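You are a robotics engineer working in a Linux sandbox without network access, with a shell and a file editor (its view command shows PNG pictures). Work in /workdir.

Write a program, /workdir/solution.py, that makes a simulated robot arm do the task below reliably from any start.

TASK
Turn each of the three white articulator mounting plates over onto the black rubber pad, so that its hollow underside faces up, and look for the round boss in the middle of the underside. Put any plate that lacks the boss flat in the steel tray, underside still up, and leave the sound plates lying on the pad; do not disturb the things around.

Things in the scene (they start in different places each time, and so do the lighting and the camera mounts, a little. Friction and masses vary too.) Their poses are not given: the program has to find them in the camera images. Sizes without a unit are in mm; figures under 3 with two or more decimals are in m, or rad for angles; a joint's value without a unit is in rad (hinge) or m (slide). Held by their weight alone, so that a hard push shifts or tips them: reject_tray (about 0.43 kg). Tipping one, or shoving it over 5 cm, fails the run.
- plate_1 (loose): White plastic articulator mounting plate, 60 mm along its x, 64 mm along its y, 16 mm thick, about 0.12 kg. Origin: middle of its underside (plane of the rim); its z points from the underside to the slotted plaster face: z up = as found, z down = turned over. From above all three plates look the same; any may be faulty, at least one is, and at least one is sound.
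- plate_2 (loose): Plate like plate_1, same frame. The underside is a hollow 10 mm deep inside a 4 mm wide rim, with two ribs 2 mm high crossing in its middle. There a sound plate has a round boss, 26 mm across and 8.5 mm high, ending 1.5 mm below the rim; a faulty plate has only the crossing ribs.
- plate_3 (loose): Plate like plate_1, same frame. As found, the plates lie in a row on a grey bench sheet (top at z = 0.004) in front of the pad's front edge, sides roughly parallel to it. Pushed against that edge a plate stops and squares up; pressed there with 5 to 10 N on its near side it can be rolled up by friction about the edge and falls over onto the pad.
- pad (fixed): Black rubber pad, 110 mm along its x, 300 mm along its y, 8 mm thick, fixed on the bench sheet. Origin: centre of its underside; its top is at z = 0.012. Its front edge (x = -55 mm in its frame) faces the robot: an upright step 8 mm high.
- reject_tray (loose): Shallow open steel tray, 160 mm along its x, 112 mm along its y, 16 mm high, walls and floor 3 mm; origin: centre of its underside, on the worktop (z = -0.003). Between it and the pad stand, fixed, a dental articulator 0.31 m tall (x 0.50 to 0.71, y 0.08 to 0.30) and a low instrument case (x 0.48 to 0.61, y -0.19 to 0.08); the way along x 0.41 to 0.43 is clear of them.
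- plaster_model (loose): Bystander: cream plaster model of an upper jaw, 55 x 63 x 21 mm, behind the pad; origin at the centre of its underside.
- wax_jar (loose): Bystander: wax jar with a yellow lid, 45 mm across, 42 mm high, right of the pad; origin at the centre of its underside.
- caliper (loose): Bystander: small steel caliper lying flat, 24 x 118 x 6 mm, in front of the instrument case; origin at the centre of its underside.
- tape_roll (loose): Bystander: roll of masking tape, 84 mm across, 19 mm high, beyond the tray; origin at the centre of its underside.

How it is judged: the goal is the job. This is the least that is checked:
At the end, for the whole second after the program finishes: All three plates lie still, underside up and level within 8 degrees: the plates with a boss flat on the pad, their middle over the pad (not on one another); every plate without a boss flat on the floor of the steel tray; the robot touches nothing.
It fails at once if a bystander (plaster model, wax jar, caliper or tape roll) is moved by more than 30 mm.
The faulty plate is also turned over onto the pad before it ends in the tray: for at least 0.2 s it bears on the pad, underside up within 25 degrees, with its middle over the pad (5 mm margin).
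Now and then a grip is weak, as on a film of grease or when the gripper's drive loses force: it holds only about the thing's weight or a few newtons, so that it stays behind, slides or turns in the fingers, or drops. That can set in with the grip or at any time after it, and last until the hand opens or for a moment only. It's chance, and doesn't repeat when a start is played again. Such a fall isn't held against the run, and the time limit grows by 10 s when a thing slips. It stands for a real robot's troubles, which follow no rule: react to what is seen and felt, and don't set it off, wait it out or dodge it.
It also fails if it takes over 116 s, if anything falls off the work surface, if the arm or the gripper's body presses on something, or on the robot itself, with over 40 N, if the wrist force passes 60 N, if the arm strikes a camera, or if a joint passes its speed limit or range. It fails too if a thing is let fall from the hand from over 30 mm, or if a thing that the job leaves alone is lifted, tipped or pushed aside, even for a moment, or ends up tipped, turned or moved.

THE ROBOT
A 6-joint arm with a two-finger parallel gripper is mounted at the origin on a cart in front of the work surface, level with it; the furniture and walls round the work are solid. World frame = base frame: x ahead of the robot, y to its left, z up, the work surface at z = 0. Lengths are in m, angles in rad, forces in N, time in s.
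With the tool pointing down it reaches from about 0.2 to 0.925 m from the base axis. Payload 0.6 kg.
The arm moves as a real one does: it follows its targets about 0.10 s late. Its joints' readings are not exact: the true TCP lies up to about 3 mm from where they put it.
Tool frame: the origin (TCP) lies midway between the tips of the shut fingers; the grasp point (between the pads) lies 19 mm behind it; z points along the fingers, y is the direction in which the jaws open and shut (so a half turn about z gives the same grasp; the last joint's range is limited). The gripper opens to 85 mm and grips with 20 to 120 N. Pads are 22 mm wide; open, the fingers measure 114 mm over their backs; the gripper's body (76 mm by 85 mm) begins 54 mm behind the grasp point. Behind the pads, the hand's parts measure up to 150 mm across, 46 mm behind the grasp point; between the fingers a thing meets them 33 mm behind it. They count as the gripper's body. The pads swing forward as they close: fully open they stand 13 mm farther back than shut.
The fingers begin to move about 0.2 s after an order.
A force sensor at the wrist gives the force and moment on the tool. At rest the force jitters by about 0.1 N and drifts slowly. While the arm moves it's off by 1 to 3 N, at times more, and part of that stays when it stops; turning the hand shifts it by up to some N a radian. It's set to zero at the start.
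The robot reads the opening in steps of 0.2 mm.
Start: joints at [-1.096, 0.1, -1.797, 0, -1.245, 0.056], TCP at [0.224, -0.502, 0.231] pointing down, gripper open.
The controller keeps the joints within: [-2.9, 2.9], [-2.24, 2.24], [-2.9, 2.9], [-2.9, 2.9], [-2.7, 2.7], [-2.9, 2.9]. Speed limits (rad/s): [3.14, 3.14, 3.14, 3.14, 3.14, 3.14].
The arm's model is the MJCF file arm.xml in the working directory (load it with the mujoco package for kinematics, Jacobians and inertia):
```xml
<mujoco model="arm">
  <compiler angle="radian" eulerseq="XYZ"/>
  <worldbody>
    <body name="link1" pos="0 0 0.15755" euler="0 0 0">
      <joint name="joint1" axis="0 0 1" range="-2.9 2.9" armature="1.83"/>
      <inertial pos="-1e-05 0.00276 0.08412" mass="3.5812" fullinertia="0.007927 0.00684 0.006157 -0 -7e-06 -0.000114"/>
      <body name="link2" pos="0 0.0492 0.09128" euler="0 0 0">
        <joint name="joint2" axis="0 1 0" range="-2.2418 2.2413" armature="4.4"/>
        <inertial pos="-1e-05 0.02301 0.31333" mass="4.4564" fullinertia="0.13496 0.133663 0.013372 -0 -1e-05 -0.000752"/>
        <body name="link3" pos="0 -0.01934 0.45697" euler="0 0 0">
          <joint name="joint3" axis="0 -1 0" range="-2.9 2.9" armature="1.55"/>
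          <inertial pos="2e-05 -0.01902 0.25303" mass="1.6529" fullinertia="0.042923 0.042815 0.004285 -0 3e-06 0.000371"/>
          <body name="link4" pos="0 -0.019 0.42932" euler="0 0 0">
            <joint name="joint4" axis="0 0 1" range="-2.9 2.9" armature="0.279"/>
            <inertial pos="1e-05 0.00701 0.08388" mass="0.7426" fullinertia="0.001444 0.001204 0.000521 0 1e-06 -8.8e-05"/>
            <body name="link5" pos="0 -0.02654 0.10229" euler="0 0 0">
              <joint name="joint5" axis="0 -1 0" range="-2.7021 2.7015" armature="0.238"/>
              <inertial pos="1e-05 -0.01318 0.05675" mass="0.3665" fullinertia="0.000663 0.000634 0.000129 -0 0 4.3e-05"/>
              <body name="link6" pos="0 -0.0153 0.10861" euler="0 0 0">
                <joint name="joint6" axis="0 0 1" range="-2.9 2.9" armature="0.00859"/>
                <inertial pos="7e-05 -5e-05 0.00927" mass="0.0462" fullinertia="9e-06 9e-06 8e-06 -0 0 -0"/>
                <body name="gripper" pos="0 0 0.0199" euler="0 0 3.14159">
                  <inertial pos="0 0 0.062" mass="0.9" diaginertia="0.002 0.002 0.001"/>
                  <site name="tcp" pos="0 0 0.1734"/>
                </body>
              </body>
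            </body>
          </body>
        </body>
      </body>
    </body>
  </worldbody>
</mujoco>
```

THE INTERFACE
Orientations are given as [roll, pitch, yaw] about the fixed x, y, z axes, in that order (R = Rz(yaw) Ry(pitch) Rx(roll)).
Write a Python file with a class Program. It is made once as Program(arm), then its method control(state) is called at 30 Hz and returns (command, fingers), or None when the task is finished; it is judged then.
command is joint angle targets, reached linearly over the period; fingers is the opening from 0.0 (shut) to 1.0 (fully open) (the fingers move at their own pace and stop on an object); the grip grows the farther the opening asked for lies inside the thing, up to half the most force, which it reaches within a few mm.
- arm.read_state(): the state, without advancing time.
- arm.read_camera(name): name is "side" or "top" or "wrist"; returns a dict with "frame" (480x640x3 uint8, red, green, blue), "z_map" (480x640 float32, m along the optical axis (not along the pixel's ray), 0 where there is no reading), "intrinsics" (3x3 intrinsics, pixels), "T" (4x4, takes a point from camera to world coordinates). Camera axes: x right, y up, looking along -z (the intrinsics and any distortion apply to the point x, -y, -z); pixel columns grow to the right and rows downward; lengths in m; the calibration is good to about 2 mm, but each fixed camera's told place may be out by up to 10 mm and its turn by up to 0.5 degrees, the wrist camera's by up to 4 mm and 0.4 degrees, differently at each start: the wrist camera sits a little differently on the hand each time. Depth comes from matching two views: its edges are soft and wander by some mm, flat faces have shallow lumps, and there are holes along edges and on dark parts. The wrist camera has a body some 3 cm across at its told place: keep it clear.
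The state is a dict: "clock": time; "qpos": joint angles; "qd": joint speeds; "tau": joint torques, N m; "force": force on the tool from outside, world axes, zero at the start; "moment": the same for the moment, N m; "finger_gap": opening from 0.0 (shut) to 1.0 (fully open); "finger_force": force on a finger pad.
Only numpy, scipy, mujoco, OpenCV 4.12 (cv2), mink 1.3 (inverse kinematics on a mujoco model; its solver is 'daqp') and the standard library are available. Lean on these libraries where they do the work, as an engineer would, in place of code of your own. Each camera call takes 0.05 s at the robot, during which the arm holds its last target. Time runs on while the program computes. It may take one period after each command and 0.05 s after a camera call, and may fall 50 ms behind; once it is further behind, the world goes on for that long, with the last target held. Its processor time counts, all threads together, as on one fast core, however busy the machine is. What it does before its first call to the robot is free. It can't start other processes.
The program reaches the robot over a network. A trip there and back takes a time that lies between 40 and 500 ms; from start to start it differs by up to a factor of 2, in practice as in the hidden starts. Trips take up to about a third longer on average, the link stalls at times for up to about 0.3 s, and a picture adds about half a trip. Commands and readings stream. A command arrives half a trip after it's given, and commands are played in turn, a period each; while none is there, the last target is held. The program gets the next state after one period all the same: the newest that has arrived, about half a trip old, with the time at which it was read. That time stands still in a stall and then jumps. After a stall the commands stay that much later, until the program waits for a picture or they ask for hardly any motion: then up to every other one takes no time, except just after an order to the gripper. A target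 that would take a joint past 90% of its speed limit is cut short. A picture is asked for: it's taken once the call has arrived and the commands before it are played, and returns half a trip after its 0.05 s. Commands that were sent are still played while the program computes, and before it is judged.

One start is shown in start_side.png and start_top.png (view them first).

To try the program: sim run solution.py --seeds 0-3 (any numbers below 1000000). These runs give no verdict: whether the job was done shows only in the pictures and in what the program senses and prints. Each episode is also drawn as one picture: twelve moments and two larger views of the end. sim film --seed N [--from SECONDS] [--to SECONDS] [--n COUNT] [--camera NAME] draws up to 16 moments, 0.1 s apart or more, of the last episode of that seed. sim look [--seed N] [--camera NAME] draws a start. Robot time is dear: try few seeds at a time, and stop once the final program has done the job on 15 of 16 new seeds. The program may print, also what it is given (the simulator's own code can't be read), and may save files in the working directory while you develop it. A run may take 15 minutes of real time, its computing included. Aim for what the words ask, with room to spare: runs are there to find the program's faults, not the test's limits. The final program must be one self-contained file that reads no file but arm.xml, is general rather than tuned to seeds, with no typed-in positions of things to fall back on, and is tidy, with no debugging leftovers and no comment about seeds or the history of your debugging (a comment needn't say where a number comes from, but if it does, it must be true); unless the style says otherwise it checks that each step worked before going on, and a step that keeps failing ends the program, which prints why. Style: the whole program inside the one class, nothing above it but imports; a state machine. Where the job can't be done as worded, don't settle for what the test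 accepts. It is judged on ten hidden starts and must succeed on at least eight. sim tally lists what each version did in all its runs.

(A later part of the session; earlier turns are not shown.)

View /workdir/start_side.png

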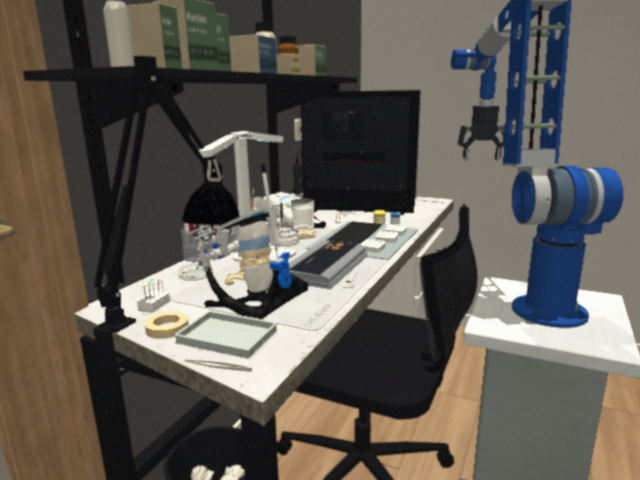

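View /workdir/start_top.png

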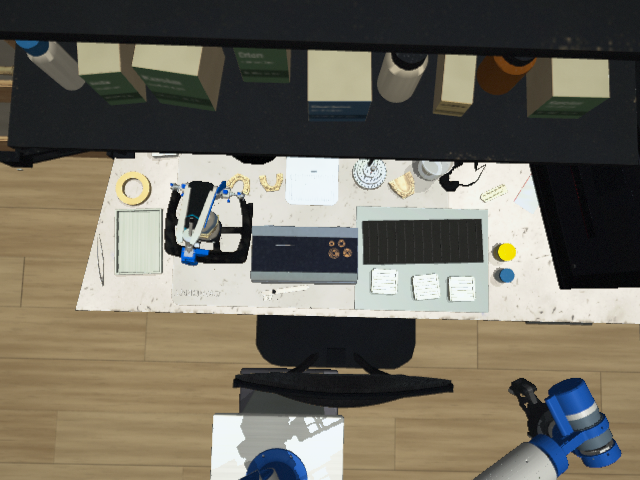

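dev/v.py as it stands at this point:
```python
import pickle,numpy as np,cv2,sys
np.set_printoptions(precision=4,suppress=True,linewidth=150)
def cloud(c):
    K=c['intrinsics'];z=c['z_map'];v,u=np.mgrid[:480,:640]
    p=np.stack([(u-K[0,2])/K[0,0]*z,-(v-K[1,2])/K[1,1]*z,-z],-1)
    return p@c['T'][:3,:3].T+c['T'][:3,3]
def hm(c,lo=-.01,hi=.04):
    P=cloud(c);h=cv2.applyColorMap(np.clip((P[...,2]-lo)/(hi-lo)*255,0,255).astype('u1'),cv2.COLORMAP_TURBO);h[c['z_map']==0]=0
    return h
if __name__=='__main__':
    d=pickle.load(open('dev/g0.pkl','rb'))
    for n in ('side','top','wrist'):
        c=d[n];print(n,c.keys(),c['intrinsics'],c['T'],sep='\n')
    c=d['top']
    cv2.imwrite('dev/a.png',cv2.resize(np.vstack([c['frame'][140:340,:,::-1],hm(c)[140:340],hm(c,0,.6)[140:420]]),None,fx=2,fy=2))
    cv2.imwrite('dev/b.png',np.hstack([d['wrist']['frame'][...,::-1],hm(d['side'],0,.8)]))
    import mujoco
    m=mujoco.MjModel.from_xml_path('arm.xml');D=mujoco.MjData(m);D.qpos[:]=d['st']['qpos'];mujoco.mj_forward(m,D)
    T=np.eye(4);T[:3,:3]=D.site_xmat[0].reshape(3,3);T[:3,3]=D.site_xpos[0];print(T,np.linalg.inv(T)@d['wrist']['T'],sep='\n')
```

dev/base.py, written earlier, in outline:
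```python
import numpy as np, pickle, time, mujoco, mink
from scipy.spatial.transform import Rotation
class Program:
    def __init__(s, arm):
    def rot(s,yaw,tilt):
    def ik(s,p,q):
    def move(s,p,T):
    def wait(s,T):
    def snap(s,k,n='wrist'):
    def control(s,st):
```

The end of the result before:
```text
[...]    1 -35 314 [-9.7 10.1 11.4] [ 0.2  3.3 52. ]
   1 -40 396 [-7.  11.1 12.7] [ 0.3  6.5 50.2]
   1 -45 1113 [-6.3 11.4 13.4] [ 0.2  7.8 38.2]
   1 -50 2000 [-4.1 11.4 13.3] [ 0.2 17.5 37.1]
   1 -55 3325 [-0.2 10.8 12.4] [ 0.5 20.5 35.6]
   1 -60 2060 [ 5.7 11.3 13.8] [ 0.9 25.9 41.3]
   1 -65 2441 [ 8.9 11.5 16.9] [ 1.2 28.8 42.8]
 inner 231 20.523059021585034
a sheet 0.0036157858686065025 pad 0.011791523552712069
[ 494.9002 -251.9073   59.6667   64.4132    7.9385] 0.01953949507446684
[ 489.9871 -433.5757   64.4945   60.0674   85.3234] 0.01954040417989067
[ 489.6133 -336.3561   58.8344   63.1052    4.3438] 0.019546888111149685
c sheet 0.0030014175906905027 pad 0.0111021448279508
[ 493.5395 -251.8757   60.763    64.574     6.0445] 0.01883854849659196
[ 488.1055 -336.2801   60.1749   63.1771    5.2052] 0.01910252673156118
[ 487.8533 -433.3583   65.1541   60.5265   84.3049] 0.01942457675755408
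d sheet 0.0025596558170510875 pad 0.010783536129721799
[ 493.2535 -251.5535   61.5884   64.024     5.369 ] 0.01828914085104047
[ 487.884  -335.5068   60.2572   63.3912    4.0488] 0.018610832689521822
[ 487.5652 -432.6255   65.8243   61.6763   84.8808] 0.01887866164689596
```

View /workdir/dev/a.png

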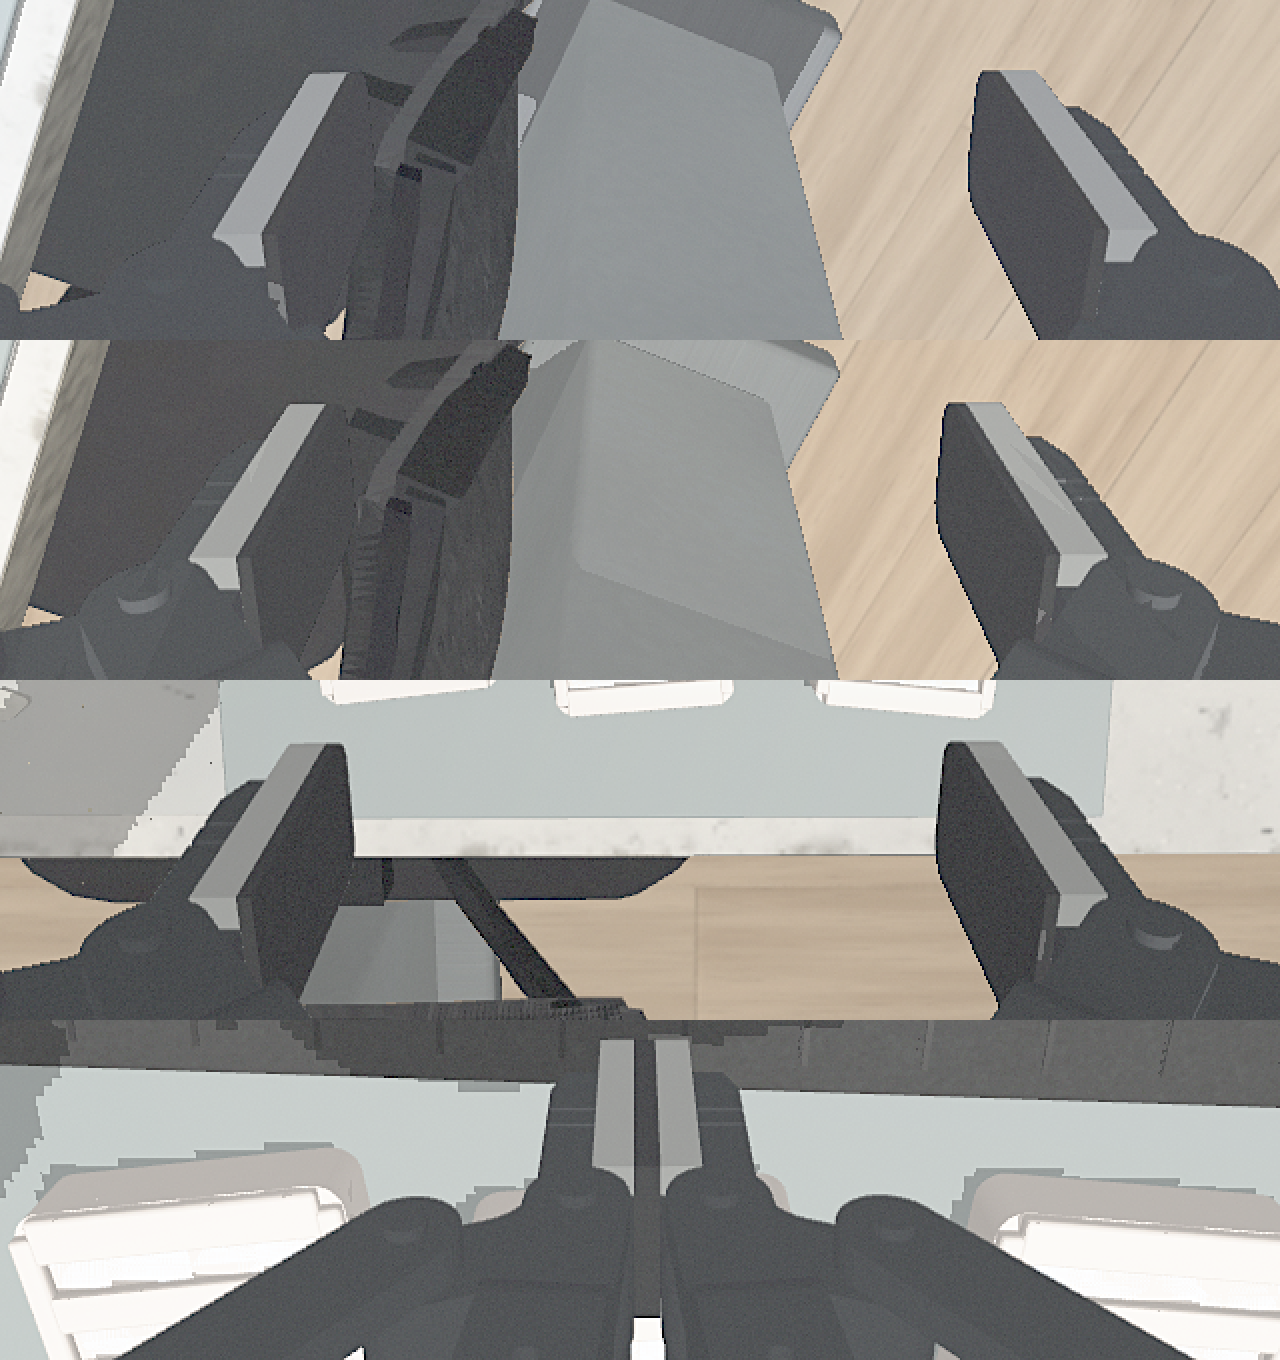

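```bash
cd /workdir; python - <<'E'
import sys;sys.path.insert(0,'dev')
from v import *
import base,time
s=base.Program(None);q0=np.array([-1.096,.1,-1.797,0,-1.245,.056])
for x,y,z,yaw in [(.46,-.24,.015,-.3),(.46,-.24,.015,0),(.46,-.45,.015,0),(.46,-.45,.015,.3),(.55,-.25,.04,-.08),(.55,-.25,.04,.2),(.55,-.45,.04,0),(.5,.37,.02,0)]:
    q=s.ik(np.array([x,y,z,yaw,0]),q0);print(x,y,yaw);t0=time.time()
    for i,t in enumerate(np.radians(np.arange(-35,56,3))):
        q=s.ik(np.array([x,y,z,yaw,t]),q)
        if i%10==0:print('  ',round(np.degrees(t)),np.degrees(q).round())
print(time.time()-t0)
d=pickle.load(open('dev/g1.pkl','rb'))
P=cloud(d['b'])[d['b']['z_map']>.2]
ys=np.arange(-.15,-.6,-.02)
print('    ',' '.join('%3d'%round(y*100) for y in ys))
for x in np.arange(.8,.64,-.01):
    print('%.2f'%x,' '.join('%3d'%(1e3*np.max(P[(abs(P[:,0]-x)<.005)&(abs(P[:,1]-y)<.01),2],initial=0)) for y in ys))
E
```

```text
0.46 -0.24 -0.3
   -35 [-22.  38. -92.  -3. -84.  -4.]
   -5 [ -24.   20. -113.   -1.  -52.   -6.]
   25 [ -27.    7. -133.   15.  -16.  -23.]
   55 [ -46.   14. -145.  140.  -37. -163.]
0.46 -0.24 0
   -35 [-18.  37. -95. -10. -82. -14.]
   -5 [ -23.   20. -114.   -3.  -51.  -21.]
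   25 [ -32.    9. -129.   34.  -24.  -61.]
   55 [ -53.   17. -138.  108.  -43. -150.]
0.46 -0.45 0
   -35 [-33.  47. -78. -18. -85. -27.]
   -5 [-40.  32. -96.  -4. -56. -38.]
   25 [ -51.   24. -109.   34.  -36.  -77.]
   55 [ -66.   30. -115.   86.  -48. -135.]
0.46 -0.45 0.3
   -35 [-30.  44. -85. -26. -78. -36.]
   -5 [-40.  31. -97.  -5. -55. -54.]
   25 [ -53.   27. -104.   34.  -45.  -94.]
   55 [ -67.   35. -106.   70.  -60. -133.]
0.55 -0.25 -0.08
   -35 [-18.  45. -79.  -8. -91. -11.]
   -5 [ -21.   26. -101.   -2.  -58.  -15.]
   25 [ -26.   14. -120.   22.  -25.  -40.]
   55 [ -42.   17. -131.  117.  -34. -146.]
0.55 -0.25 0.2
   -35 [-14.  43. -82. -15. -87. -21.]
   -5 [ -20.   26. -101.   -3.  -57.  -30.]
   25 [ -30.   16. -116.   32.  -32.  -66.]
   55 [ -46.   21. -125.   93.  -44. -137.]
0.55 -0.45 0
   -35 [-30.  54. -62. -17. -94. -27.]
   -5 [-36.  37. -84.  -3. -63. -34.]
   25 [ -44.   27. -101.   29.  -37.  -65.]
   55 [ -57.   30. -109.   87.  -43. -128.]
0.5 0.37 0
   -35 [ 31.  46. -77.  17. -88.  26.]
   -5 [ 38.  29. -98.   4. -56.  36.]
   25 [  47.   20. -119.  -40.  -29.   80.]
   55 [  53.   25. -131. -109.  -43.  152.]
0.011315584182739258
     -15 -17 -19 -21 -23 -25 -27 -29 -31 -33 -35 -37 -39 -41 -43 -45 -47 -49 -51 -53 -55 -57 -59
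0.80   7  32  99  41  18  11   0   0   0  97  96  90  98  90  15  29  45  50  56  52   0   0   0
0.79  15  36 105  48  30  16   0   0   0  96  78  78  97  96  18  27  44  50  49   0   0   0   0
0.78  23  27 114 109  39  23   0   0   0  95  79  78  97  97  19  13  19  19   0   0   0   0   0
0.77  25  28 122 120  50  32   4   0   0  92  80  79  90  95  16   0   0  11   0   0   0   0   0
0.76   6  32 116 128  64  34  12  10   0  95  88  84  96  18   0   0   0   0   0   0   0   0   0
0.75   0  33  53  95  68  34  19  18   3  97  95  92  98  19   6   2   0   0   0   0   2   4   0
0.74   0  30  54  56  53  30  19  18  12  97  97  97  97  16  15   4   0   1   0   0  10   3   0
0.73   0  31  37  57  38  23  11  18  17   0  97  97  16  19  17   4   0   0   1   9  11   3   0
0.72   0  14  33  36  32  11   7  13  17   1   1   0  14  17  17   0   0   0  12  11  12   4   1
0.71   0   0  20  21  21  16  15  14  17   0   1   0   1  15  13   0   0   4  10  13   9   0   3
0.70   0   0   0   0   0  18  19  18  17   1   1   2   1   1   0   0   0   5  11   9   2   0   3
0.69   0   0   0   0   0  13  18  15   8   0   1   1   2   1   0   0   0   1   8   0   0   0   2
0.68   0   0   0   0   0   1   0   0   1   0   0   1   0   0   0   0   0   0   0   0   0   0   0
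0.67   0   0   3   4   3   3   3   3   5   4   4   4   5   5   4   4   4   4   4   0   0   0   0
0.66   0   1   5  12  11  11  12   9   9   8   9   7   7   6   4   5   5   5   5   0   0   0   0
0.65   0   1   7  12  12  12  12  13  13  12  13  12  12  12  12  12  12  12   7   0   0   0   0
0.64   0   1   9  13  12  13  13  13  12  12  12  12  13  13  13  13  14  13   7   0   0   0   0
```

```bash
cd /workdir; cat > solution.py <<'E'
import cv2
import mink
import mujoco
import numpy as np
from scipy import ndimage, optimize
from scipy.spatial.transform import Rotation


class Program:
    """Turns three mounting plates over onto the pad and puts those without a boss in the tray.

    A plate is turned in two gripped quarter turns about the jaw axis: the first stands it on
    edge on the pad, the second lays it down underside up. Every move of a plate is one round of

        survey -> choose -> aim -> grip -> carry -> check_grip -> set_down -> release

    A state is a generator that yields once a control period and returns the next state's name.
    A failed check raises Fault, which leads to `recover`, or ends the program if it keeps coming.

    A hand pose is [x, y, z, yaw, tilt] of the TCP: the jaw axis is level, and with a positive
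    tilt the fingers point away from the robot. A plate's frame has its origin in its middle.
    """

    class Fault(Exception):
        """A step did not have the result it should have had."""

    RATE = 30
    MAX_FAULTS = 4                                  # in one state, since the job last advanced

    PLATE_COUNT = 3
    PLATE_HALF = np.array([0.030, 0.032, 0.008])
    PAD_SIZE = (0.110, 0.300)
    TRAY_SIZE = (0.160, 0.112)
    TRAY_INSIDE = np.array([0.077, 0.053])          # half sizes
    LANES = np.array([-0.09, 0.0, 0.09])            # resting places along the pad, from its middle
    WAY_X = 0.428                                   # the clear way past the fixed things
    ARTICULATOR = np.array([[0.50, 0.08, 0.07], [0.71, 0.30, 0.31]])    # the part above its base

    FULL_GAP = 0.085
    GRIP_GAP = 0.048
    TURN_TILT = np.radians(52)                      # at the start of a quarter turn
    CARRY_TILT = 0.3                                # keeps the camera back from the articulator
    TILT_RANGE = np.radians([-44, 56])              # in which a plate can be set down
    HOVER = 0.024
    CARRY_HEIGHT = 0.048
    JOINT_SPEED = np.array([1.2, 1.2, 1.4, 2.4, 2.4, 2.4])
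    BUMP_FORCE = 14.0
    CELL = 0.001                                    # of the wrist camera's height maps

    def __init__(self, arm):
        self.arm = arm
        self.kinematics = mink.Configuration(mujoco.MjModel.from_xml_path("arm.xml"))
        self.tcp_task = mink.FrameTask("tcp", "site", position_cost=1.0, orientation_cost=0.3)
        self.state = None           # newest readings
        self.joints = None          # commanded joint angles
        self.pose = None            # commanded hand pose
        self.gap = self.FULL_GAP    # commanded opening
        self.camera_shift = np.zeros(3)
        self.pad = self.tray = None                 # [x, y, z of the bearing face, yaw]
        self.maps = {}                              # height map by site
        self.plates = {"tray": None, "pad": None, "way": []}    # None: to be looked at
        self.job = None
        self.held_width = None
        self.best_progress = 0
        self.faults = {}
        self.enter("locate")

    # ------------------------------------------------------------------ state machine

    def control(self, state):
        self.state = state
        while self.phase is not None:
            try:
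                next(self.steps)
                return self.joints.copy(), self.gap / self.FULL_GAP
            except StopIteration as end:
                self.enter(end.value)
            except self.Fault as fault:
                self.enter(self.after_fault(fault))
        return None

    def enter(self, phase):
        self.phase = phase
        self.steps = getattr(self, "state_" + phase)() if phase else None

    def after_fault(self, fault):
        self.faults[self.phase] = self.faults.get(self.phase, 0) + 1
        if self.faults[self.phase] >= self.MAX_FAULTS:
            self.report(f"giving up, '{self.phase}' keeps failing: {fault}")
            return None
        self.report(f"'{self.phase}' failed: {fault}")
        return "locate" if self.phase == "locate" else "recover"

    def report(self, text):
        print(f"[{self.state['clock']:5.1f} s] {text}")

    def state_locate(self):
        """Finds pad and tray roughly from above and calibrates the wrist camera."""
        self.joints = np.array(self.state["qpos"])
        self.pose = self.measured_pose()
        yield
        self.find_pad_and_tray(self.arm.read_camera("top"))
        self.calibrate_on_fingers(self.arm.read_camera("wrist"))
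        return "survey"

    def state_survey(self):
        """Looks down on one site whose contents are not known."""
        site = next(name for name, plates in self.plates.items() if plates is None)
        view = self.view_pose(site)
        self.gap = self.FULL_GAP
        yield from self.travel(*self.route(view, 0.6))
        points = self.wrist_points()
        heights = self.height_map(points, view[:2] - [0.17, 0.25], (0.38, 0.50), self.CELL)
        if site == "pad" and site not in self.maps:
            self.pad = self.refine_pad(heights)
        if site == "tray":
            self.tray = self.refine_tray(heights)
        self.plates[site] = [plate for plate in self.find_plates(points, heights)
                             if self.site_of(plate["centre"]) == site]
        self.maps[site] = heights
        return "choose"

    def state_choose(self):
        """Picks the next plate to move and a grasp for it, or finds the job done."""
        yield
        if None in self.plates.values():
            return "survey"
        plates = sum(self.plates.values(), [])
        progress = sum(4 - self.moves_left(plate) for plate in plates)
        if progress > self.best_progress:
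            self.best_progress, self.faults = progress, {}
        waiting = [plate for plate in plates if self.moves_left(plate)]
        if not waiting and len(plates) == self.PLATE_COUNT:
            self.report(f"done: {len(self.plates['pad'])} sound on the pad, "
                        f"{len(self.plates['tray'])} without a boss in the tray")
            return None
        if not waiting:
            self.plates = dict.fromkeys(self.plates)
            raise self.Fault(f"{len(plates)} plates found, not {self.PLATE_COUNT}")
        jobs = [job for job in map(self.plan_job, waiting) if job]
        if not jobs:
            self.plates[self.site_of(waiting[0]["centre"])] = None
            raise self.Fault("no room for the fingers beside any plate that has to be moved")
        self.job = min(jobs, key=lambda job: job["cost"])
        return "aim"

    def state_aim(self):
        """Measures the plate again from close by, with the hand already turned for the grasp."""
        job, plate = self.job, self.job["plate"]
        standoff = self.raised(job["grasp"], 0.018)
        standoff[:3] -= 0.035 * self.rotation(standoff)[:, 2]
        self.gap = job["opening"]
        yield from self.travel(*self.route(standoff, 0.45))
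        seen = self.fit_resting_plate(self.wrist_points(), plate)
        shift = seen["centre"] - plate["centre"]
        turn = Rotation.from_matrix(seen["axes"] @ plate["axes"].T).magnitude()
        if seen["match"] < 0.7 or np.linalg.norm(shift) > 0.008 or turn > 0.15:
            raise self.Fault("the plate is not where it was expected")
        job["grasp"][:3] += shift
        plate.update(seen)
        return "grip"

    def state_grip(self):
        job, plate = self.job, self.job["plate"]
        entry_speed = 0.08 if plate["side"] == "edge" else 0.035
        yield from self.travel((self.raised(job["grasp"], 0.016), 0.2), (job["grasp"], entry_speed))
        self.gap = self.GRIP_GAP
        yield from self.wait_for_fingers(lambda gap: gap < job["opening"] - 0.002)
        if not 0.056 < self.measured_gap() < 0.068:
            raise self.Fault(f"the fingers stopped at {1000 * self.measured_gap():.0f} mm")
        self.held_width = self.measured_gap()
        to_tool = self.rotation(self.pose).T
        job["held"] = {"centre": to_tool @ (plate["centre"] - self.pose[:3]) * [1, 0, 1],
                       "axes": self.squared_in_jaws(to_tool @ plate["axes"])}
        return "carry"

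    def state_carry(self):
        """Lifts the plate and brings it, turning on the way, to just above its place."""
        job = self.job
        hover = self.raised(self.resting_pose(), self.HOVER)
        lifted = self.raised(self.pose, max(self.CARRY_HEIGHT - job["plate"]["centre"][2], 0.014))
        legs = [(lifted, 0.15)]
        if self.site_of(lifted) != job["target"]:
            level = [self.CARRY_HEIGHT - 0.008, 0.0, self.CARRY_TILT]
            legs += [(np.r_[self.WAY_X, lifted[1], level], 0.2),
                     (np.r_[self.WAY_X, hover[1], level], 0.3),
                     (self.raised(hover, 0.012), 0.2)]
        yield from self.travel(*legs, (hover, 0.25))
        return "check_grip"

    def state_check_grip(self):
        """Sees how the plate sits in the fingers now, since it may have slid or turned."""
        yield
        points = self.wrist_points()
        position, rotation = self.tool_frame(self.state["qpos"])
        points = points[points[:, 2] > self.fixture(self.job["target"])[2] + 0.018]
        self.job["held"] = self.fit_held_plate((points - position) @ rotation, self.job["held"])
        return "set_down"

    def state_set_down(self):
        """Lowers the plate until it is felt to bear, then takes the pressure off."""
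        rest = self.resting_pose()
        free_force = self.state["force"][2]

        def bears():
            return (self.state["force"][2] - free_force > 3.5
                    and self.measured_pose()[2] < rest[2] + 0.004)

        yield from self.travel((self.raised(rest, 0.018), 0.1), (self.raised(rest, 0.002), 0.06))
        while not bears() and self.pose[2] > rest[2] - 0.004:
            self.step_to(self.raised(self.pose, -0.008 / self.RATE))
            yield
        yield from self.wait_until(bears, 0.6)
        self.step_to(self.raised(rest, min(self.measured_pose()[2] - rest[2], 0.004) - 0.0002))
        return "release"

    def state_release(self):
        job, held = self.job, self.job["held"]
        rotation = self.rotation(self.pose)
        plate = {"centre": self.pose[:3] + rotation @ held["centre"],
                 "axes": rotation @ held["axes"], "side": "edge"}
        standing = abs(plate["axes"][2, 2]) < 0.5
        width, self.held_width = self.held_width, None
        self.gap = self.FULL_GAP if standing else width + 0.008
        yield from self.wait_until(lambda: self.measured_gap() > width + 0.004, 2.0)
        if self.measured_gap() <= width + 0.004:
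            raise self.Fault("the fingers do not open")
        source = self.site_of(job["plate"]["centre"])
        self.plates[source] = [other for other in self.plates[source] if other is not job["plate"]]
        yield from self.travel((self.raised(self.pose, 0.03), 0.2))
        if standing and job["target"] == "pad":
            self.plates["pad"].append(plate)        # `aim` checks that it really stands there
        else:
            self.plates[job["target"]] = None
        return "choose"

    def state_recover(self):
        """Backs off upward; goes on with the plate if it is still held, else looks afresh."""
        where = self.measured_pose()
        if np.linalg.norm(self.state["force"]) > self.BUMP_FORCE / 2:
            yield from self.travel((where, 0.2), guarded=False)
        if self.held_width and not self.has_dropped():
            yield from self.travel((self.raised(self.pose, self.HOVER), 0.1), guarded=False)
            return "check_grip" if self.site_of(self.pose) == self.job["target"] else "carry"
        self.held_width = None
        if self.gap == self.GRIP_GAP:
            self.gap = self.job["opening"]
            self.plates[self.site_of(self.job["plate"]["centre"])] = None
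            yield from self.wait_for_fingers(lambda gap: gap > self.gap - 0.003)
        for pose in (where, self.pose):
            self.plates[self.site_of(pose)] = None
        rise = max(0.09 - self.pose[2], 0.0)
        yield from self.travel((self.raised(self.pose, rise), 0.15), guarded=False)
        return "survey"

    # ------------------------------------------------------------------ planning

    def fixture(self, site):
        return self.pad if site == "pad" else self.tray

    def site_of(self, point):
        if point[1] < self.pad[1] + 0.18:
            return "pad"
        return "tray" if point[1] > self.tray[1] - 0.15 else "way"

    def view_pose(self, site):
        if site == "pad":
            return np.array([self.pad[0] - 0.09, self.pad[1], 0.23, 0.0, 0.15])
        if site == "tray":
            return np.array([self.WAY_X, self.tray[1], 0.20, 0.0, self.CARRY_TILT])
        between = (self.pad[1] + self.tray[1] + 0.03) / 2
        return np.array([self.WAY_X - 0.03, between, 0.25, 0.0, self.CARRY_TILT])

    def moves_left(self, plate):
        """How many more moves a plate may need; none once it lies where it belongs."""
        if plate["side"] != "underside":
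            return 3 if plate["side"] == "face" else 2
        place = self.pad if plate["boss"] else self.tray
        x, y, z = np.abs(self.to_local(plate["centre"], place) - [0, 0, self.PLATE_HALF[2]])
        if z > 0.003 or -plate["axes"][2, 2] < np.cos(np.radians(4)):
            return 1
        if plate["boss"]:
            return int(x > 0.032 or y > 0.125)
        more_to_come = any(not other.get("boss") for other in self.plates["pad"] + self.plates["way"])
        return int(x > 0.052 or y > 0.028 or (more_to_come and x < 0.028))

    def plan_job(self, plate):
        """The best grasp for the plate's next move, or None if the hand fits nowhere."""
        axes = plate["axes"]
        standing, turned = plate["side"] == "edge", plate["side"] == "underside"
        heading = axes[:, 2] if standing else axes[:, 0]
        yaws = np.arctan2(heading[1], heading[0]) + np.arange(-4, 5, 2 if standing else 1) * np.pi / 2
        # Turning with the hand in line with the arm would pass through the wrist's singularity.
        least_turn_yaw = np.arctan2(plate["centre"][1], plate["centre"][0]) + 0.2
        options = []
        for yaw in yaws[np.abs(yaws) < 1.75]:
            if not turned and self.site_of(plate["centre"]) == "pad" and least_turn_yaw < yaw < 0.5:
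                options.append((0.0, yaw, self.TURN_TILT))
            options += [(10 + 3 * abs(yaw), yaw, self.CARRY_TILT), (11 + 3 * abs(yaw), yaw, 0.0)]
        obstacles = self.obstacles_around(plate)
        best = None
        for base_cost, yaw, tilt in sorted(options):
            for depth in (0.012, 0.010, 0.0085):
                cost = base_cost + 400 * (0.012 - depth)
                if best and cost >= best["cost"]:
                    break
                grasp = self.grasp_pose(plate, yaw, tilt, depth)
                jaw_axis = self.rotation(grasp)[:, 1]
                width = 2 * np.abs(jaw_axis @ axes) @ self.PLATE_HALF
                room = np.array([self.finger_room(grasp, width, side, obstacles) for side in (1, -1)])
                cost += 1000 * max(0.008 - room.min(), 0.0)
                if room.min() >= 0.0035 and (best is None or cost < best["cost"]):
                    clear = np.minimum(room / 2, 0.010 if standing else 0.005)
                    grasp[:3] += jaw_axis * (clear[0] - clear[1]) / 2
                    best = {"plate": plate, "grasp": grasp, "cost": cost,
                            "opening": min(width + clear.sum(), self.FULL_GAP),
                            "target": "tray" if turned and not plate["boss"] else "pad"}
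        if best:    # a standing plate goes first, then one that blocks the way; rejects go last
            best["cost"] += (100 * (best["target"] == "tray") - 300 * standing
                             - 200 * (self.site_of(plate["centre"]) != "pad"))
        return best

    def grasp_pose(self, plate, yaw, tilt, depth):
        """Pads on the middle of the plate's sides, reaching `depth` down them when it lies flat."""
        pose = np.r_[plate["centre"], yaw, tilt]
        tip = -self.tip_setback(2 * self.PLATE_HALF[1])
        if plate["side"] == "edge" and tilt == self.TURN_TILT:
            tilt -= np.pi / 2
        elif plate["side"] == "edge":
            pose[2] += 0.01
        flat = self.rotation([0, 0, 0, 0, tilt])
        across, along = np.mgrid[-0.011:0.011:23j, -0.037:0:38j].reshape(2, -1)
        face = np.c_[across, np.zeros_like(across), along + tip] @ flat.T
        top = face[:, 2].min() + depth
        centre = np.array([face[face[:, 2] < top, 0].mean(), 0.0, top - self.PLATE_HALF[2]])
        pose[:3] -= self.rotation(pose) @ flat.T @ centre
        return pose

    def obstacles_around(self, plate):
        """The site's height map without this plate and with the others drawn sharp-edged."""
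        site = self.site_of(plate["centre"])
        heights = dict(self.maps[site], z=self.maps[site]["z"].copy())
        signs = np.array(list(np.ndindex(2, 2, 2))) * 2 - 1

        def draw(thing, margin, level):
            corners = thing["centre"] + signs * (self.PLATE_HALF + margin) @ thing["axes"].T
            outline = cv2.convexHull(self.cells(heights, corners)[:, ::-1].astype(np.int32))
            cv2.fillConvexPoly(heights["z"], outline, float(level(corners[:, 2]) + margin))

        draw(plate, 0.006, np.min)
        for other in self.plates[site]:
            if other is not plate:
                draw(other, 0.0, np.max)
        return heights

    def finger_room(self, grasp, width, side, obstacles):
        """How far one finger can stand off the plate before the hand would touch something."""
        rotation = self.rotation(grasp)

        def touches(tool_points):
            points = grasp[:3] + tool_points @ rotation.T
            rows, columns = self.cells(obstacles, points).T
            low, high = self.ARTICULATOR
            return (np.any(points[:, 2] < obstacles["z"][rows, columns] + 0.001)
                    or np.any(np.all((points > low) & (points < high), axis=1)))

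        body = np.mgrid[-0.04:0.04:9j, -0.045:0.045:9j, -0.07:-0.07:1j].reshape(3, -1).T
        camera = np.mgrid[0.06:0.10:5j, -0.025:0.025:5j, -0.16:-0.12:2j].reshape(3, -1).T
        if touches(np.vstack([body, camera])):
            return 0.0
        # A finger is a thin pad at the tip; behind that its back slopes out to the knuckle.
        across, outward, back = np.mgrid[-1:1:5j, 0:1:5j, 0:0.049:15j].reshape(3, -1)
        thickness = outward * np.where(back < 0.0065, 0.0075, 0.011 + 0.43 * back)
        half_width = np.where(thickness <= 0.0075, 0.011, 0.0065 + 0.14 * back)
        finger = np.c_[across * half_width, side * (width / 2 + thickness),
                       -back - self.tip_setback(width)]
        room = 0.0
        while room < 0.02 and not touches(finger + [0, side * (room + 0.001), 0]):
            room += 0.001
        return room

    def resting_pose(self):
        """Hand pose that rests the held plate on its target, as far turned over as it can be."""
        held, target = self.job["held"], self.job["target"]
        normal = held["axes"][:, 2]
        low, high = self.TILT_RANGE
        tilt = high - (high - np.arctan2(-normal[0], normal[2])) % (2 * np.pi)
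        quarters_left = int(max(np.ceil((low - tilt) / (np.pi / 2)), 0))
        place = self.fixture(target)
        pose = np.r_[place, tilt + quarters_left * np.pi / 2]
        rotation = self.rotation(pose)
        others = [plate for plate in self.plates[target] if plate is not self.job["plate"]]
        if target == "tray":
            spot = [self.free_tray_spot(others), 0.0]
        else:       # near the front edge, so that the camera stays clear of what is behind the pad
            spot = [-0.034 if quarters_left % 2 else -0.016, self.free_lane(others)]
        height = np.abs(rotation @ held["axes"])[2] @ self.PLATE_HALF
        pose[:3] += Rotation.from_euler("z", place[3]).apply([*spot, height]) - rotation @ held["centre"]
        return pose

    def free_lane(self, others):
        """Place along the pad: clear of the other plates, on a lane, near where the plate was."""
        spots = np.arange(-0.11, 0.1001, 0.002)
        came_from = self.to_local(self.job["plate"]["centre"], self.pad)[1]
        cost = np.abs(spots[:, None] - self.LANES).min(axis=1) + 0.1 * np.abs(spots - came_from)
        for other in others:
            x, y, _ = self.to_local(other["centre"], self.pad)
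            reach_x, reach_y = self.half_extent(other, self.pad)
            if x + reach_x > -0.052:
                cost += 20 * np.maximum(reach_y + 0.056 - np.abs(spots - y), 0.0)
        return spots[cost.argmin()]

    def free_tray_spot(self, others):
        """Place along the tray: its far half, or the middle of what another plate leaves free."""
        for other in others:
            x, y, _ = self.to_local(other["centre"], self.tray)
            if abs(y) < self.TRAY_INSIDE[1]:
                edge = abs(x) - self.half_extent(other, self.tray)[0]
                return np.sign(x) * (edge - self.TRAY_INSIDE[0]) / 2
        return 0.037

    def half_extent(self, plate, place):
        axes = Rotation.from_euler("z", -place[3]).as_matrix() @ plate["axes"]
        return np.abs(axes[:2]) @ self.PLATE_HALF

    @staticmethod
    def to_local(point, place):
        return Rotation.from_euler("z", -place[3]).apply(point - place[:3])

    @staticmethod
    def squared_in_jaws(axes):
        """A plate's axes in the tool frame once the closing jaws have lined it up."""
        gripped = axes[:, np.abs(axes[1]).argmax()]
        turn, _ = Rotation.align_vectors([[0, np.sign(gripped[1]), 0]], [gripped])
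        return turn.as_matrix() @ axes

    # ------------------------------------------------------------------ motion

    @staticmethod
    def rotation(pose):
        return Rotation.from_euler("ZYX", [pose[3], -pose[4], np.pi]).as_matrix()

    @staticmethod
    def raised(pose, height):
        return pose + [0, 0, height, 0, 0]

    @staticmethod
    def tip_setback(gap):
        """How far the fingertips stand behind the TCP: the pads swing on links of 57.5 mm."""
        return 0.0572 - np.sqrt(0.0575 ** 2 - (gap / 2 - 0.0055) ** 2)

    def tool_frame(self, joints):
        self.kinematics.update(np.asarray(joints))
        frame = self.kinematics.get_transform_frame_to_world("tcp", "site")
        return frame.translation(), frame.rotation().as_matrix()

    def measured_pose(self):
        position, rotation = self.tool_frame(self.state["qpos"])
        return np.r_[position, np.arctan2(rotation[0, 1], -rotation[1, 1]), np.arcsin(rotation[2, 0])]

    def measured_gap(self):
        return self.state["finger_gap"] * self.FULL_GAP

    def has_dropped(self):
        return self.held_width is not None and self.measured_gap() < 0.055

    def solve(self, pose, joints):
        self.kinematics.update(joints)
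        self.tcp_task.set_target(mink.SE3.from_rotation_and_translation(
            mink.SO3.from_matrix(self.rotation(pose)), pose[:3]))
        for _ in range(20):
            step = mink.solve_ik(self.kinematics, [self.tcp_task], 1.0, "daqp", damping=1e-8)
            self.kinematics.integrate_inplace(step, 1.0)
            if np.linalg.norm(self.tcp_task.compute_error(self.kinematics)) < 5e-5:
                return self.kinematics.q.copy()
        raise self.Fault(f"the arm cannot reach {np.round(pose, 3)}")

    def step_to(self, pose):
        self.joints, self.pose = self.solve(pose, self.joints), pose

    def route(self, goal, speed):
        """Legs for the empty hand; from site to site it goes high along the clear way."""
        legs = []
        if self.site_of(self.pose) != self.site_of(goal):
            start_x = min(self.pose[0], self.WAY_X)
            passing = np.clip([self.pose[1], goal[1]], self.pad[1] + 0.2, self.tray[1])
            legs = [(np.array([x, y, 0.2, 0.0, self.CARRY_TILT]), speed)
                    for x, y in zip((max(start_x, self.WAY_X - 0.03), self.WAY_X), passing)]
        return legs + [(goal, speed)]

    def travel(self, *legs, guarded=True):
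        """Moves along straight (pose, speed) legs with rounded corners; feels for bumps and drops."""
        knots, times = [np.r_[self.pose, self.joints]], [0.0]
        for goal, speed in legs:
            start = knots[-1][:5]
            distance = np.linalg.norm(goal[:3] - start[:3])
            count = 1 + int(max(distance / 0.02, np.abs(goal[3:] - start[3:]).max() / 0.05))
            for pose in np.linspace(start, goal, count + 1)[1:]:
                joints = self.solve(pose, knots[-1][5:])
                turning = np.max(np.abs(joints - knots[-1][5:]) / self.JOINT_SPEED)
                times.append(times[-1] + max(distance / count / speed, turning, 1e-4))
                knots.append(np.r_[pose, joints])
        window = np.hanning(7 + int(14 * max(speed for _, speed in legs)))[1:-1]
        ticks = np.arange(2 - len(window), np.ceil(times[-1] * self.RATE) + len(window)) / self.RATE
        path = np.transpose([np.convolve(np.interp(ticks, times, column), window / window.sum(), "valid")
                             for column in np.transpose(knots)])
        start_force = np.array(self.state["force"])
        for point in path:
            force = min(np.linalg.norm(self.state["force"] - start_force),
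                        np.linalg.norm(self.state["force"]))
            if guarded and force > self.BUMP_FORCE:
                raise self.Fault(f"the hand met something with {force:.0f} N")
            if guarded and self.has_dropped():
                raise self.Fault("the plate slipped out of the fingers")
            self.pose, self.joints = point[:5], point[5:]
            yield

    def wait_until(self, condition, timeout):
        deadline = self.state["clock"] + timeout
        while not condition() and self.state["clock"] < deadline:
            yield

    def wait_for_fingers(self, has_moved):
        """Waits until the opening has changed as `has_moved` asks and has come to rest."""
        yield from self.wait_until(lambda: has_moved(self.measured_gap()), 1.5)
        for _ in range(20):
            before = self.measured_gap()
            yield from self.wait_until(lambda: False, 0.06)
            if abs(self.measured_gap() - before) < 0.0003:
                return

    # ------------------------------------------------------------------ perception

    @staticmethod
    def cloud(picture, max_slope=3.0):
        """World points of a picture and their grey values, without the smear at depth edges."""
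        depth, intrinsics = cv2.medianBlur(picture["z_map"], 3), picture["intrinsics"]
        slope = cv2.magnitude(cv2.Sobel(depth, -1, 1, 0), cv2.Sobel(depth, -1, 0, 1)) / 8
        rows, columns = np.nonzero(slope * intrinsics[0, 0] < max_slope * depth)
        z = depth[rows, columns]
        local = np.array([(columns - intrinsics[0, 2]) / intrinsics[0, 0] * z,
                          (intrinsics[1, 2] - rows) / intrinsics[1, 1] * z, -z])
        grey = cv2.cvtColor(picture["frame"], cv2.COLOR_RGB2GRAY)[rows, columns]
        return (picture["T"][:3, :3] @ local + picture["T"][:3, 3:]).T, grey

    def calibrate_on_fingers(self, picture):
        """Finds the error in the wrist camera's told place from the open finger pads it sees."""
        position, rotation = self.tool_frame(self.state["qpos"])
        x, y, z = ((self.cloud(picture, max_slope=6.0)[0] - position) @ rotation).T
        pads = (np.abs(z + 0.034) < 0.010) & (np.abs(x) < 0.02)
        faces = [pads & (np.abs(x) < 0.006) & (np.abs(y - side * self.FULL_GAP / 2) < 0.007)
                 for side in (1, -1)]
        if min(face.sum() for face in faces) < 50:
            raise self.Fault("the wrist camera does not see the fingers")
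        error_y = np.mean([np.median(y[face]) for face in faces])
        flanks = np.abs(np.abs(y - error_y) - self.FULL_GAP / 2 - 0.004) < 0.0015
        error_x = np.median(x[pads & flanks]) - 0.011
        tips = np.percentile(z[flanks & (np.abs(x - error_x - 0.011) < 0.002) & (z < 0)], 99.5)
        error_z = tips + self.tip_setback(self.FULL_GAP)
        self.camera_shift = -np.clip([error_x, error_y, error_z], -0.005, 0.005)

    def wrist_points(self):
        """World points from the wrist camera, without the fingers."""
        picture = self.arm.read_camera("wrist")
        self.state = self.arm.read_state()
        position, rotation = self.tool_frame(self.state["qpos"])
        points = self.cloud(picture)[0] + rotation @ self.camera_shift
        x, y, z = ((points - position) @ rotation).T
        return points[(z > 0.004) | (np.abs(x) > 0.03) | (np.abs(y) < self.measured_gap() / 2 - 0.003)]

    @staticmethod
    def height_map(points, origin, size, cell):
        """Highest point in each cell of a level grid; empty cells take their nearest neighbour's."""
        shape = np.round(np.divide(size, cell)).astype(int)
        rows, columns = np.round((points[:, :2] - origin) / cell).astype(int).T
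        inside = (rows >= 0) & (rows < shape[0]) & (columns >= 0) & (columns < shape[1])
        z = np.full(shape, -np.inf, np.float32)
        np.maximum.at(z.ravel(), (rows * shape[1] + columns)[inside], points[inside, 2].astype(np.float32))
        nearest = ndimage.distance_transform_edt(z < -0.02, return_distances=False, return_indices=True)
        return {"z": z[tuple(nearest)], "origin": np.array(origin), "cell": cell}

    @staticmethod
    def cells(heights, points):
        index = np.round((points[:, :2] - heights["origin"]) / heights["cell"]).astype(int)
        return np.clip(index, 0, np.array(heights["z"].shape) - 1)

    @staticmethod
    def relief(heights, span):
        """Height above their surroundings of the things narrower than `span`."""
        return ndimage.white_tophat(cv2.blur(heights["z"], (3, 3)), int(span / heights["cell"]))

    @staticmethod
    def rectangles(image, grid, size, wall, yaws, hollow=False):
        """Yields (x, y, yaw, contrast) of bright rectangular outlines in a map, best first."""
        stride = max(round(0.002 / grid["cell"]), 1)
        image, cell = np.float32(image[::stride, ::stride]), stride * grid["cell"]
        reach = int((np.hypot(*size) / 2 + 0.012) / cell)
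        x, y = np.mgrid[-reach:reach + 1, -reach:reach + 1] * cell
        scores = []
        for yaw in yaws:
            outside = np.maximum(np.abs(x * np.cos(yaw) + y * np.sin(yaw)) - size[0] / 2,
                                 np.abs(y * np.cos(yaw) - x * np.sin(yaw)) - size[1] / 2)
            outline = np.exp(-((outside + wall / 2) / max(wall / 2, cell)) ** 2)
            beside = np.exp(-((outside - 0.003 - 2 * cell) / cell) ** 2)
            if hollow:
                beside += np.exp(-((outside + wall + 0.003 + 2 * cell) / cell) ** 2)
            kernel = np.float32(outline / outline.sum() - beside / beside.sum())
            scores.append(cv2.filter2D(image, -1, kernel, borderType=cv2.BORDER_CONSTANT))
        best, which = np.max(scores, axis=0), np.argmax(scores, axis=0)
        while True:
            row, column = np.unravel_index(best.argmax(), best.shape)
            yield (*(grid["origin"] + cell * np.array([row, column])),
                   yaws[which[row, column]], best[row, column])
            cv2.circle(best, (int(column), int(row)), int(0.03 / cell), -1.0, -1)

    def find_pad_and_tray(self, picture):
        points, grey = self.cloud(picture, max_slope=6.0)
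        bench = (np.abs(points[:, 2]) < 0.03) & (points[:, 0] > 0.3)
        points[:, 2] -= np.median(points[bench, 2])
        dark = (grey < 0.45 * np.median(grey[bench])) & (points[:, 2] < 0.028)
        reach = ((0.3, -0.7), (0.5, 1.4), 0.004)
        heights = self.height_map(points, *reach)
        darkness = self.height_map(np.c_[points[:, :2], dark][points[:, 2] > -0.03], *reach)
        yaws = np.arange(-0.3, 0.31, 0.05)
        pad = next(self.rectangles(darkness["z"], darkness, self.PAD_SIZE, 0.012, yaws))
        tray = next(self.rectangles(np.clip(heights["z"], -0.01, 0.012), heights,
                                    self.TRAY_SIZE, 0.003, yaws, hollow=True))
        if pad[3] < 0.5 or tray[3] < 0.002:
            raise self.Fault(f"the top camera does not see the {'pad' if pad[3] < 0.5 else 'tray'}")
        self.pad, self.tray = (np.array([x, y, 0.0, yaw]) for x, y, yaw, _ in (pad, tray))

    def refine_pad(self, heights):
        level = self.level_at(heights, self.pad, 50)
        x, y, yaw, contrast = next(self.rectangles(
            np.abs(heights["z"] - level) < 0.004, heights, self.PAD_SIZE, 0.006,
            self.pad[3] + np.linspace(-0.06, 0.06, 9)))
        if contrast < 0.5:
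            raise self.Fault("the wrist camera does not see the pad")
        return np.array([x, y, level, yaw])

    def refine_tray(self, heights):
        x, y, yaw, contrast = next(self.rectangles(
            np.minimum(self.relief(heights, 0.02) / 0.012, 1.0), heights, self.TRAY_SIZE, 0.003,
            self.tray[3] + np.linspace(-0.1, 0.1, 11), hollow=True))
        if contrast < 0.3:
            raise self.Fault("the wrist camera does not see the tray")
        floor = self.tray[2] if "tray" in self.maps else self.level_at(heights, np.array([x, y]), 50)
        return np.array([x, y, floor, yaw])

    def level_at(self, heights, place, percentile):
        row, column = self.cells(heights, place[None])[0]
        return np.percentile(heights["z"][row - 30:row + 30, column - 30:column + 30], percentile)

    def find_plates(self, points, heights):
        """The plates in view: their poses, which side is up and, if it shows, the boss."""
        relief = self.relief(heights, 0.085)
        searches = [(relief > 0.045, (0.016, 0.062), np.arange(-np.pi / 2, np.pi / 2, 0.15)),
                    (relief > 0.007, (0.062, 0.062), np.arange(-np.pi / 4, np.pi / 4, 0.1))]
        plates = []
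        for mask, size, yaws in searches:
            for x, y, yaw, contrast in self.rectangles(mask, heights, size, 0.005, yaws):
                if contrast < 0.4:
                    break
                near = points[(np.abs(points[:, 0] - x) < 0.055) & (np.abs(points[:, 1] - y) < 0.055)]
                plate = self.identify(near, np.array([x, y, 0.0, yaw]), standing=size[0] < size[1])
                if plate and all(np.linalg.norm(plate["centre"] - other["centre"]) > 0.02
                                 for other in plates):
                    plates.append(plate)
        return plates

    def identify(self, points, place, standing):
        """The plate whose outline was found at `place`, or None if the thing is no plate."""
        x, y, z = self.to_local(points, place).T
        square = np.maximum(np.abs(x), np.abs(y))
        top = (np.abs(x) < 0.005) & (np.abs(y) < 0.02) if standing else np.abs(square - 0.0285) < 0.002
        inner = (square < 0.022) & (np.hypot(x, y) > 0.017)
        if top.sum() < 50 or inner.sum() < 50:
            return None
        if standing:
            side, centre = "edge", np.r_[place[:2], np.median(z[top]) - 0.031]
            guesses = Rotation.from_euler("ZYZ", [[place[3], np.pi / 2, spin] for spin in (0, np.pi / 2)])
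        else:
            terms = np.c_[x, y, np.ones_like(x)]
            plane = np.linalg.lstsq(terms[top], z[top], rcond=None)[0]
            top &= z > terms @ plane
            plane = np.linalg.lstsq(terms[top], z[top], rcond=None)[0]
            side = "underside" if np.median((terms @ plane - z)[inner]) > 0.005 else "face"
            lean = Rotation.from_euler("ZYX", [place[3], -np.arctan(plane[0]), np.arctan(plane[1])])
            centre = np.r_[place[:2], plane[2]] - lean.apply([0, 0, self.PLATE_HALF[2]])
            guesses = lean * Rotation.from_euler(
                "XZ", [[np.pi * (side == "underside"), spin] for spin in (0, np.pi / 2)])
        plate = min((self.fit_resting_plate(points, {"centre": centre, "axes": axes})
                     for axes in guesses.as_matrix()), key=lambda fit: fit["misfit"])
        if plate["match"] < 0.7:
            return None
        plate["side"] = side
        if side == "underside":
            x, y, z = ((points - plate["centre"]) @ plate["axes"]).T
            middle = np.hypot(x, y) < 0.009
            if middle.sum() < 30:
                return None
            plate["boss"] = bool(np.median(z[middle]) + self.PLATE_HALF[2] < 0.005)
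        return plate

    def surface_distance(self, local):
        """Signed distance of points in a plate's frame from a rounded block with a hollow."""
        x, y, z = np.abs(local[:, 0]) - self.PLATE_HALF[0], np.abs(local[:, 1]) - self.PLATE_HALF[1], local[:, 2]
        outline = np.maximum(np.maximum(x, y), (x + y + 0.003) / np.sqrt(2))
        block = np.maximum(outline, np.abs(z) - self.PLATE_HALF[2])
        hollow = np.maximum(outline + 0.004, z - 0.002)
        return np.maximum(block, -hollow)

    def fit_plate(self, points, guess, free=(0, 1, 2, 3, 4, 5), count=1200):
        """Fits the plate's shape to points; `free` picks among three shifts and three turns.

        The middle is left out, where there may or may not be a boss.
        """
        local = (points - guess["centre"]) @ guess["axes"]
        points = points[np.hypot(local[:, 0], local[:, 1]) > 0.017]
        if len(points) < 300:
            return dict(guess, match=0.0, misfit=np.inf)
        points = points[np.random.default_rng(0).integers(len(points), size=count)]
        basis = np.diag([0.001] * 3 + [0.03] * 3)[list(free)]

        def placed(values):
            change = values @ basis
            return guess["centre"] + change[:3], cv2.Rodrigues(change[3:])[0] @ guess["axes"]

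        def errors_mm(values):
            centre, axes = placed(values)
            return 1000 * self.surface_distance((points - centre) @ axes)

        fit = optimize.least_squares(errors_mm, np.zeros(len(free)), loss="soft_l1", f_scale=0.5,
                                     ftol=1e-3, max_nfev=25)
        centre, axes = placed(fit.x)
        return {"centre": centre, "axes": axes, "misfit": fit.cost / count,
                "match": np.mean(np.abs(fit.fun) < 2.5)}

    def fit_resting_plate(self, points, guess):
        local = np.abs((points - guess["centre"]) @ guess["axes"])
        bottom = guess["centre"][2] - np.abs(guess["axes"][2]) @ self.PLATE_HALF
        near = np.all(local < [0.037, 0.037, 0.014], axis=1) & (points[:, 2] > bottom + 0.004)
        return self.fit_plate(points[near], guess)

    def fit_held_plate(self, points, expected):
        """The plate's pose in the tool frame; between the jaws it can only slide and pitch."""
        points = points[(np.abs(points[:, 1]) < self.held_width / 2 - 0.007)
                        & (np.linalg.norm(points - expected["centre"], axis=1) < 0.06)]
        fit = self.fit_plate(points, expected, free=(0, 2, 4))
        if fit["match"] < 0.85:
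            turns = Rotation.from_rotvec(np.outer(np.arange(-1.6, 1.7, 0.4), [0, 1, 0])).as_matrix()
            fit = min((self.fit_plate(points, dict(fit, axes=turn @ expected["axes"]), (0, 2, 4), 400)
                       for turn in turns), key=lambda fit: fit["misfit"])
            fit = self.fit_plate(points, fit, free=(0, 2, 4))
        if fit["match"] < 0.7:
            raise self.Fault("the plate is not seen between the fingers")
        return fit
E
cat > dev/tail.py <<'E'


import pickle, time, os
_P = Program
class Program(_P):
    def __init__(s, arm):
        np.set_printoptions(precision=4, suppress=True, linewidth=200)
        s.log=[]; s.tr=[]; s.pk=0
        class A:
            def read_state(_): return arm.read_state()
            def read_camera(_, n):
                c=arm.read_camera(n); s.log.append(dict(c,name=n,phase=s.phase,st=arm.read_state(),pose=s.pose.copy())); return c
        super().__init__(A())
    def control(s, st):
        s.pk=max(s.pk,np.linalg.norm(st['force']))
        try: r=super().control(st)
        except Exception:
            import traceback; print(traceback.format_exc()); r=None
        s.tr.append((s.phase,st,s.pose,s.gap))
        if r is None or (st['clock']>114 and not hasattr(s,'sv')):
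            s.sv=1; n='/workdir/dev/logs/%d.pkl'%(int(s.log[0]['T'][0,3]*1e7)); print('log',n); pickle.dump((s.log,s.tr),open(n,'wb'))
        return r
    def enter(s,p):
        if s.state and V:
            x=''
            if s.phase=='locate': x=(s.pad,s.tray,s.camera_shift)
            if s.phase=='survey': x=str((s.pad,s.tray))+''.join('\n      %s %s %s yaw %.1f nz %.3f m %.2f %.2f'%(q['side'],q.get('boss'),q['centre'],np.degrees(np.arctan2(q['axes'][1,0],q['axes'][0,0])),q['axes'][2,2],q.get('match',0),q.get('misfit',0)) for q in s.plates[s.site_of(s.pose)] or [])
            if s.phase=='choose' and p=='aim': x=(s.job['grasp'],round(s.job['opening'],4),round(s.job['cost'],2)); s.g0=s.job['grasp'].copy()
            if s.phase=='aim': x=((s.job['grasp']-s.g0)[:3]*1e3,s.job['plate'].get('match'))
            if s.phase=='grip' and p=='carry': x=(s.held_width,s.state['finger_force']); s.h0=s.job['held']
            if s.phase=='check_grip': h=s.job['held']; x=((h['centre']-s.h0['centre'])*1e3,np.degrees(Rotation.from_matrix(h['axes']@s.h0['axes'].T).as_rotvec()[1]).round(1),h.get('match'))
            if s.phase=='set_down': x='dz %.1f'%(1e3*(s.pose[2]-s.resting_pose()[2]))
            print('%.1f %s F%.0f'%(s.state['clock'],s.phase,s.pk),*(x if isinstance(x,tuple) else [x]))
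        s.pk=0
        super().enter(p)
V=1
E
mkdir -p dev/logs; cat solution.py dev/tail.py > dev/t.py; sim run dev/t.py --seeds 0
```

```text
seed 0: ran (7.15 s, 0.33 s of it while the program computed)
  peaks (forces smoothed over 0.04 s; joint_speed as a share of its limit): {'wrist_N': 1.65, 'joint_speed': 0.71}
  printed:
    0.0 locate F0 [ 0.588 -0.348  0.    -0.05 ] [ 0.712 -0.64   0.    -0.   ] [ 0.0004 -0.0009  0.005 ]
    [  2.2 s] 'survey' failed: the wrist camera does not see the tray
    2.2 survey F5 (array([ 0.588, -0.348,  0.   , -0.05 ]), array([ 0.712, -0.64 ,  0.   , -0.   ]))
    2.5 recover F6 
    [  3.3 s] 'survey' failed: the wrist camera does not see the tray
    3.3 survey F6 (array([ 0.588, -0.348,  0.   , -0.05 ]), array([ 0.712, -0.64 ,  0.   , -0.   ]))
    3.6 recover F6 
    [  4.5 s] 'survey' failed: the wrist camera does not see the tray
    4.5 survey F6 (array([ 0.588, -0.348,  0.   , -0.05 ]), array([ 0.712, -0.64 ,  0.   , -0.   ]))
    4.8 recover F6 
    [  5.7 s] giving up, 'survey' keeps failing: the wrist camera does not see the tray
    5.7 survey F6 (array([ 0.588, -0.348,  0.   , -0.05 ]), array([ 0.712, -0.64 ,  0.   , -0.   ]))
    log /workdir/dev/logs/4711891.pkl
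seed 0 drawn, picture: /workdir/pics/film_3_0.png
1 run
```

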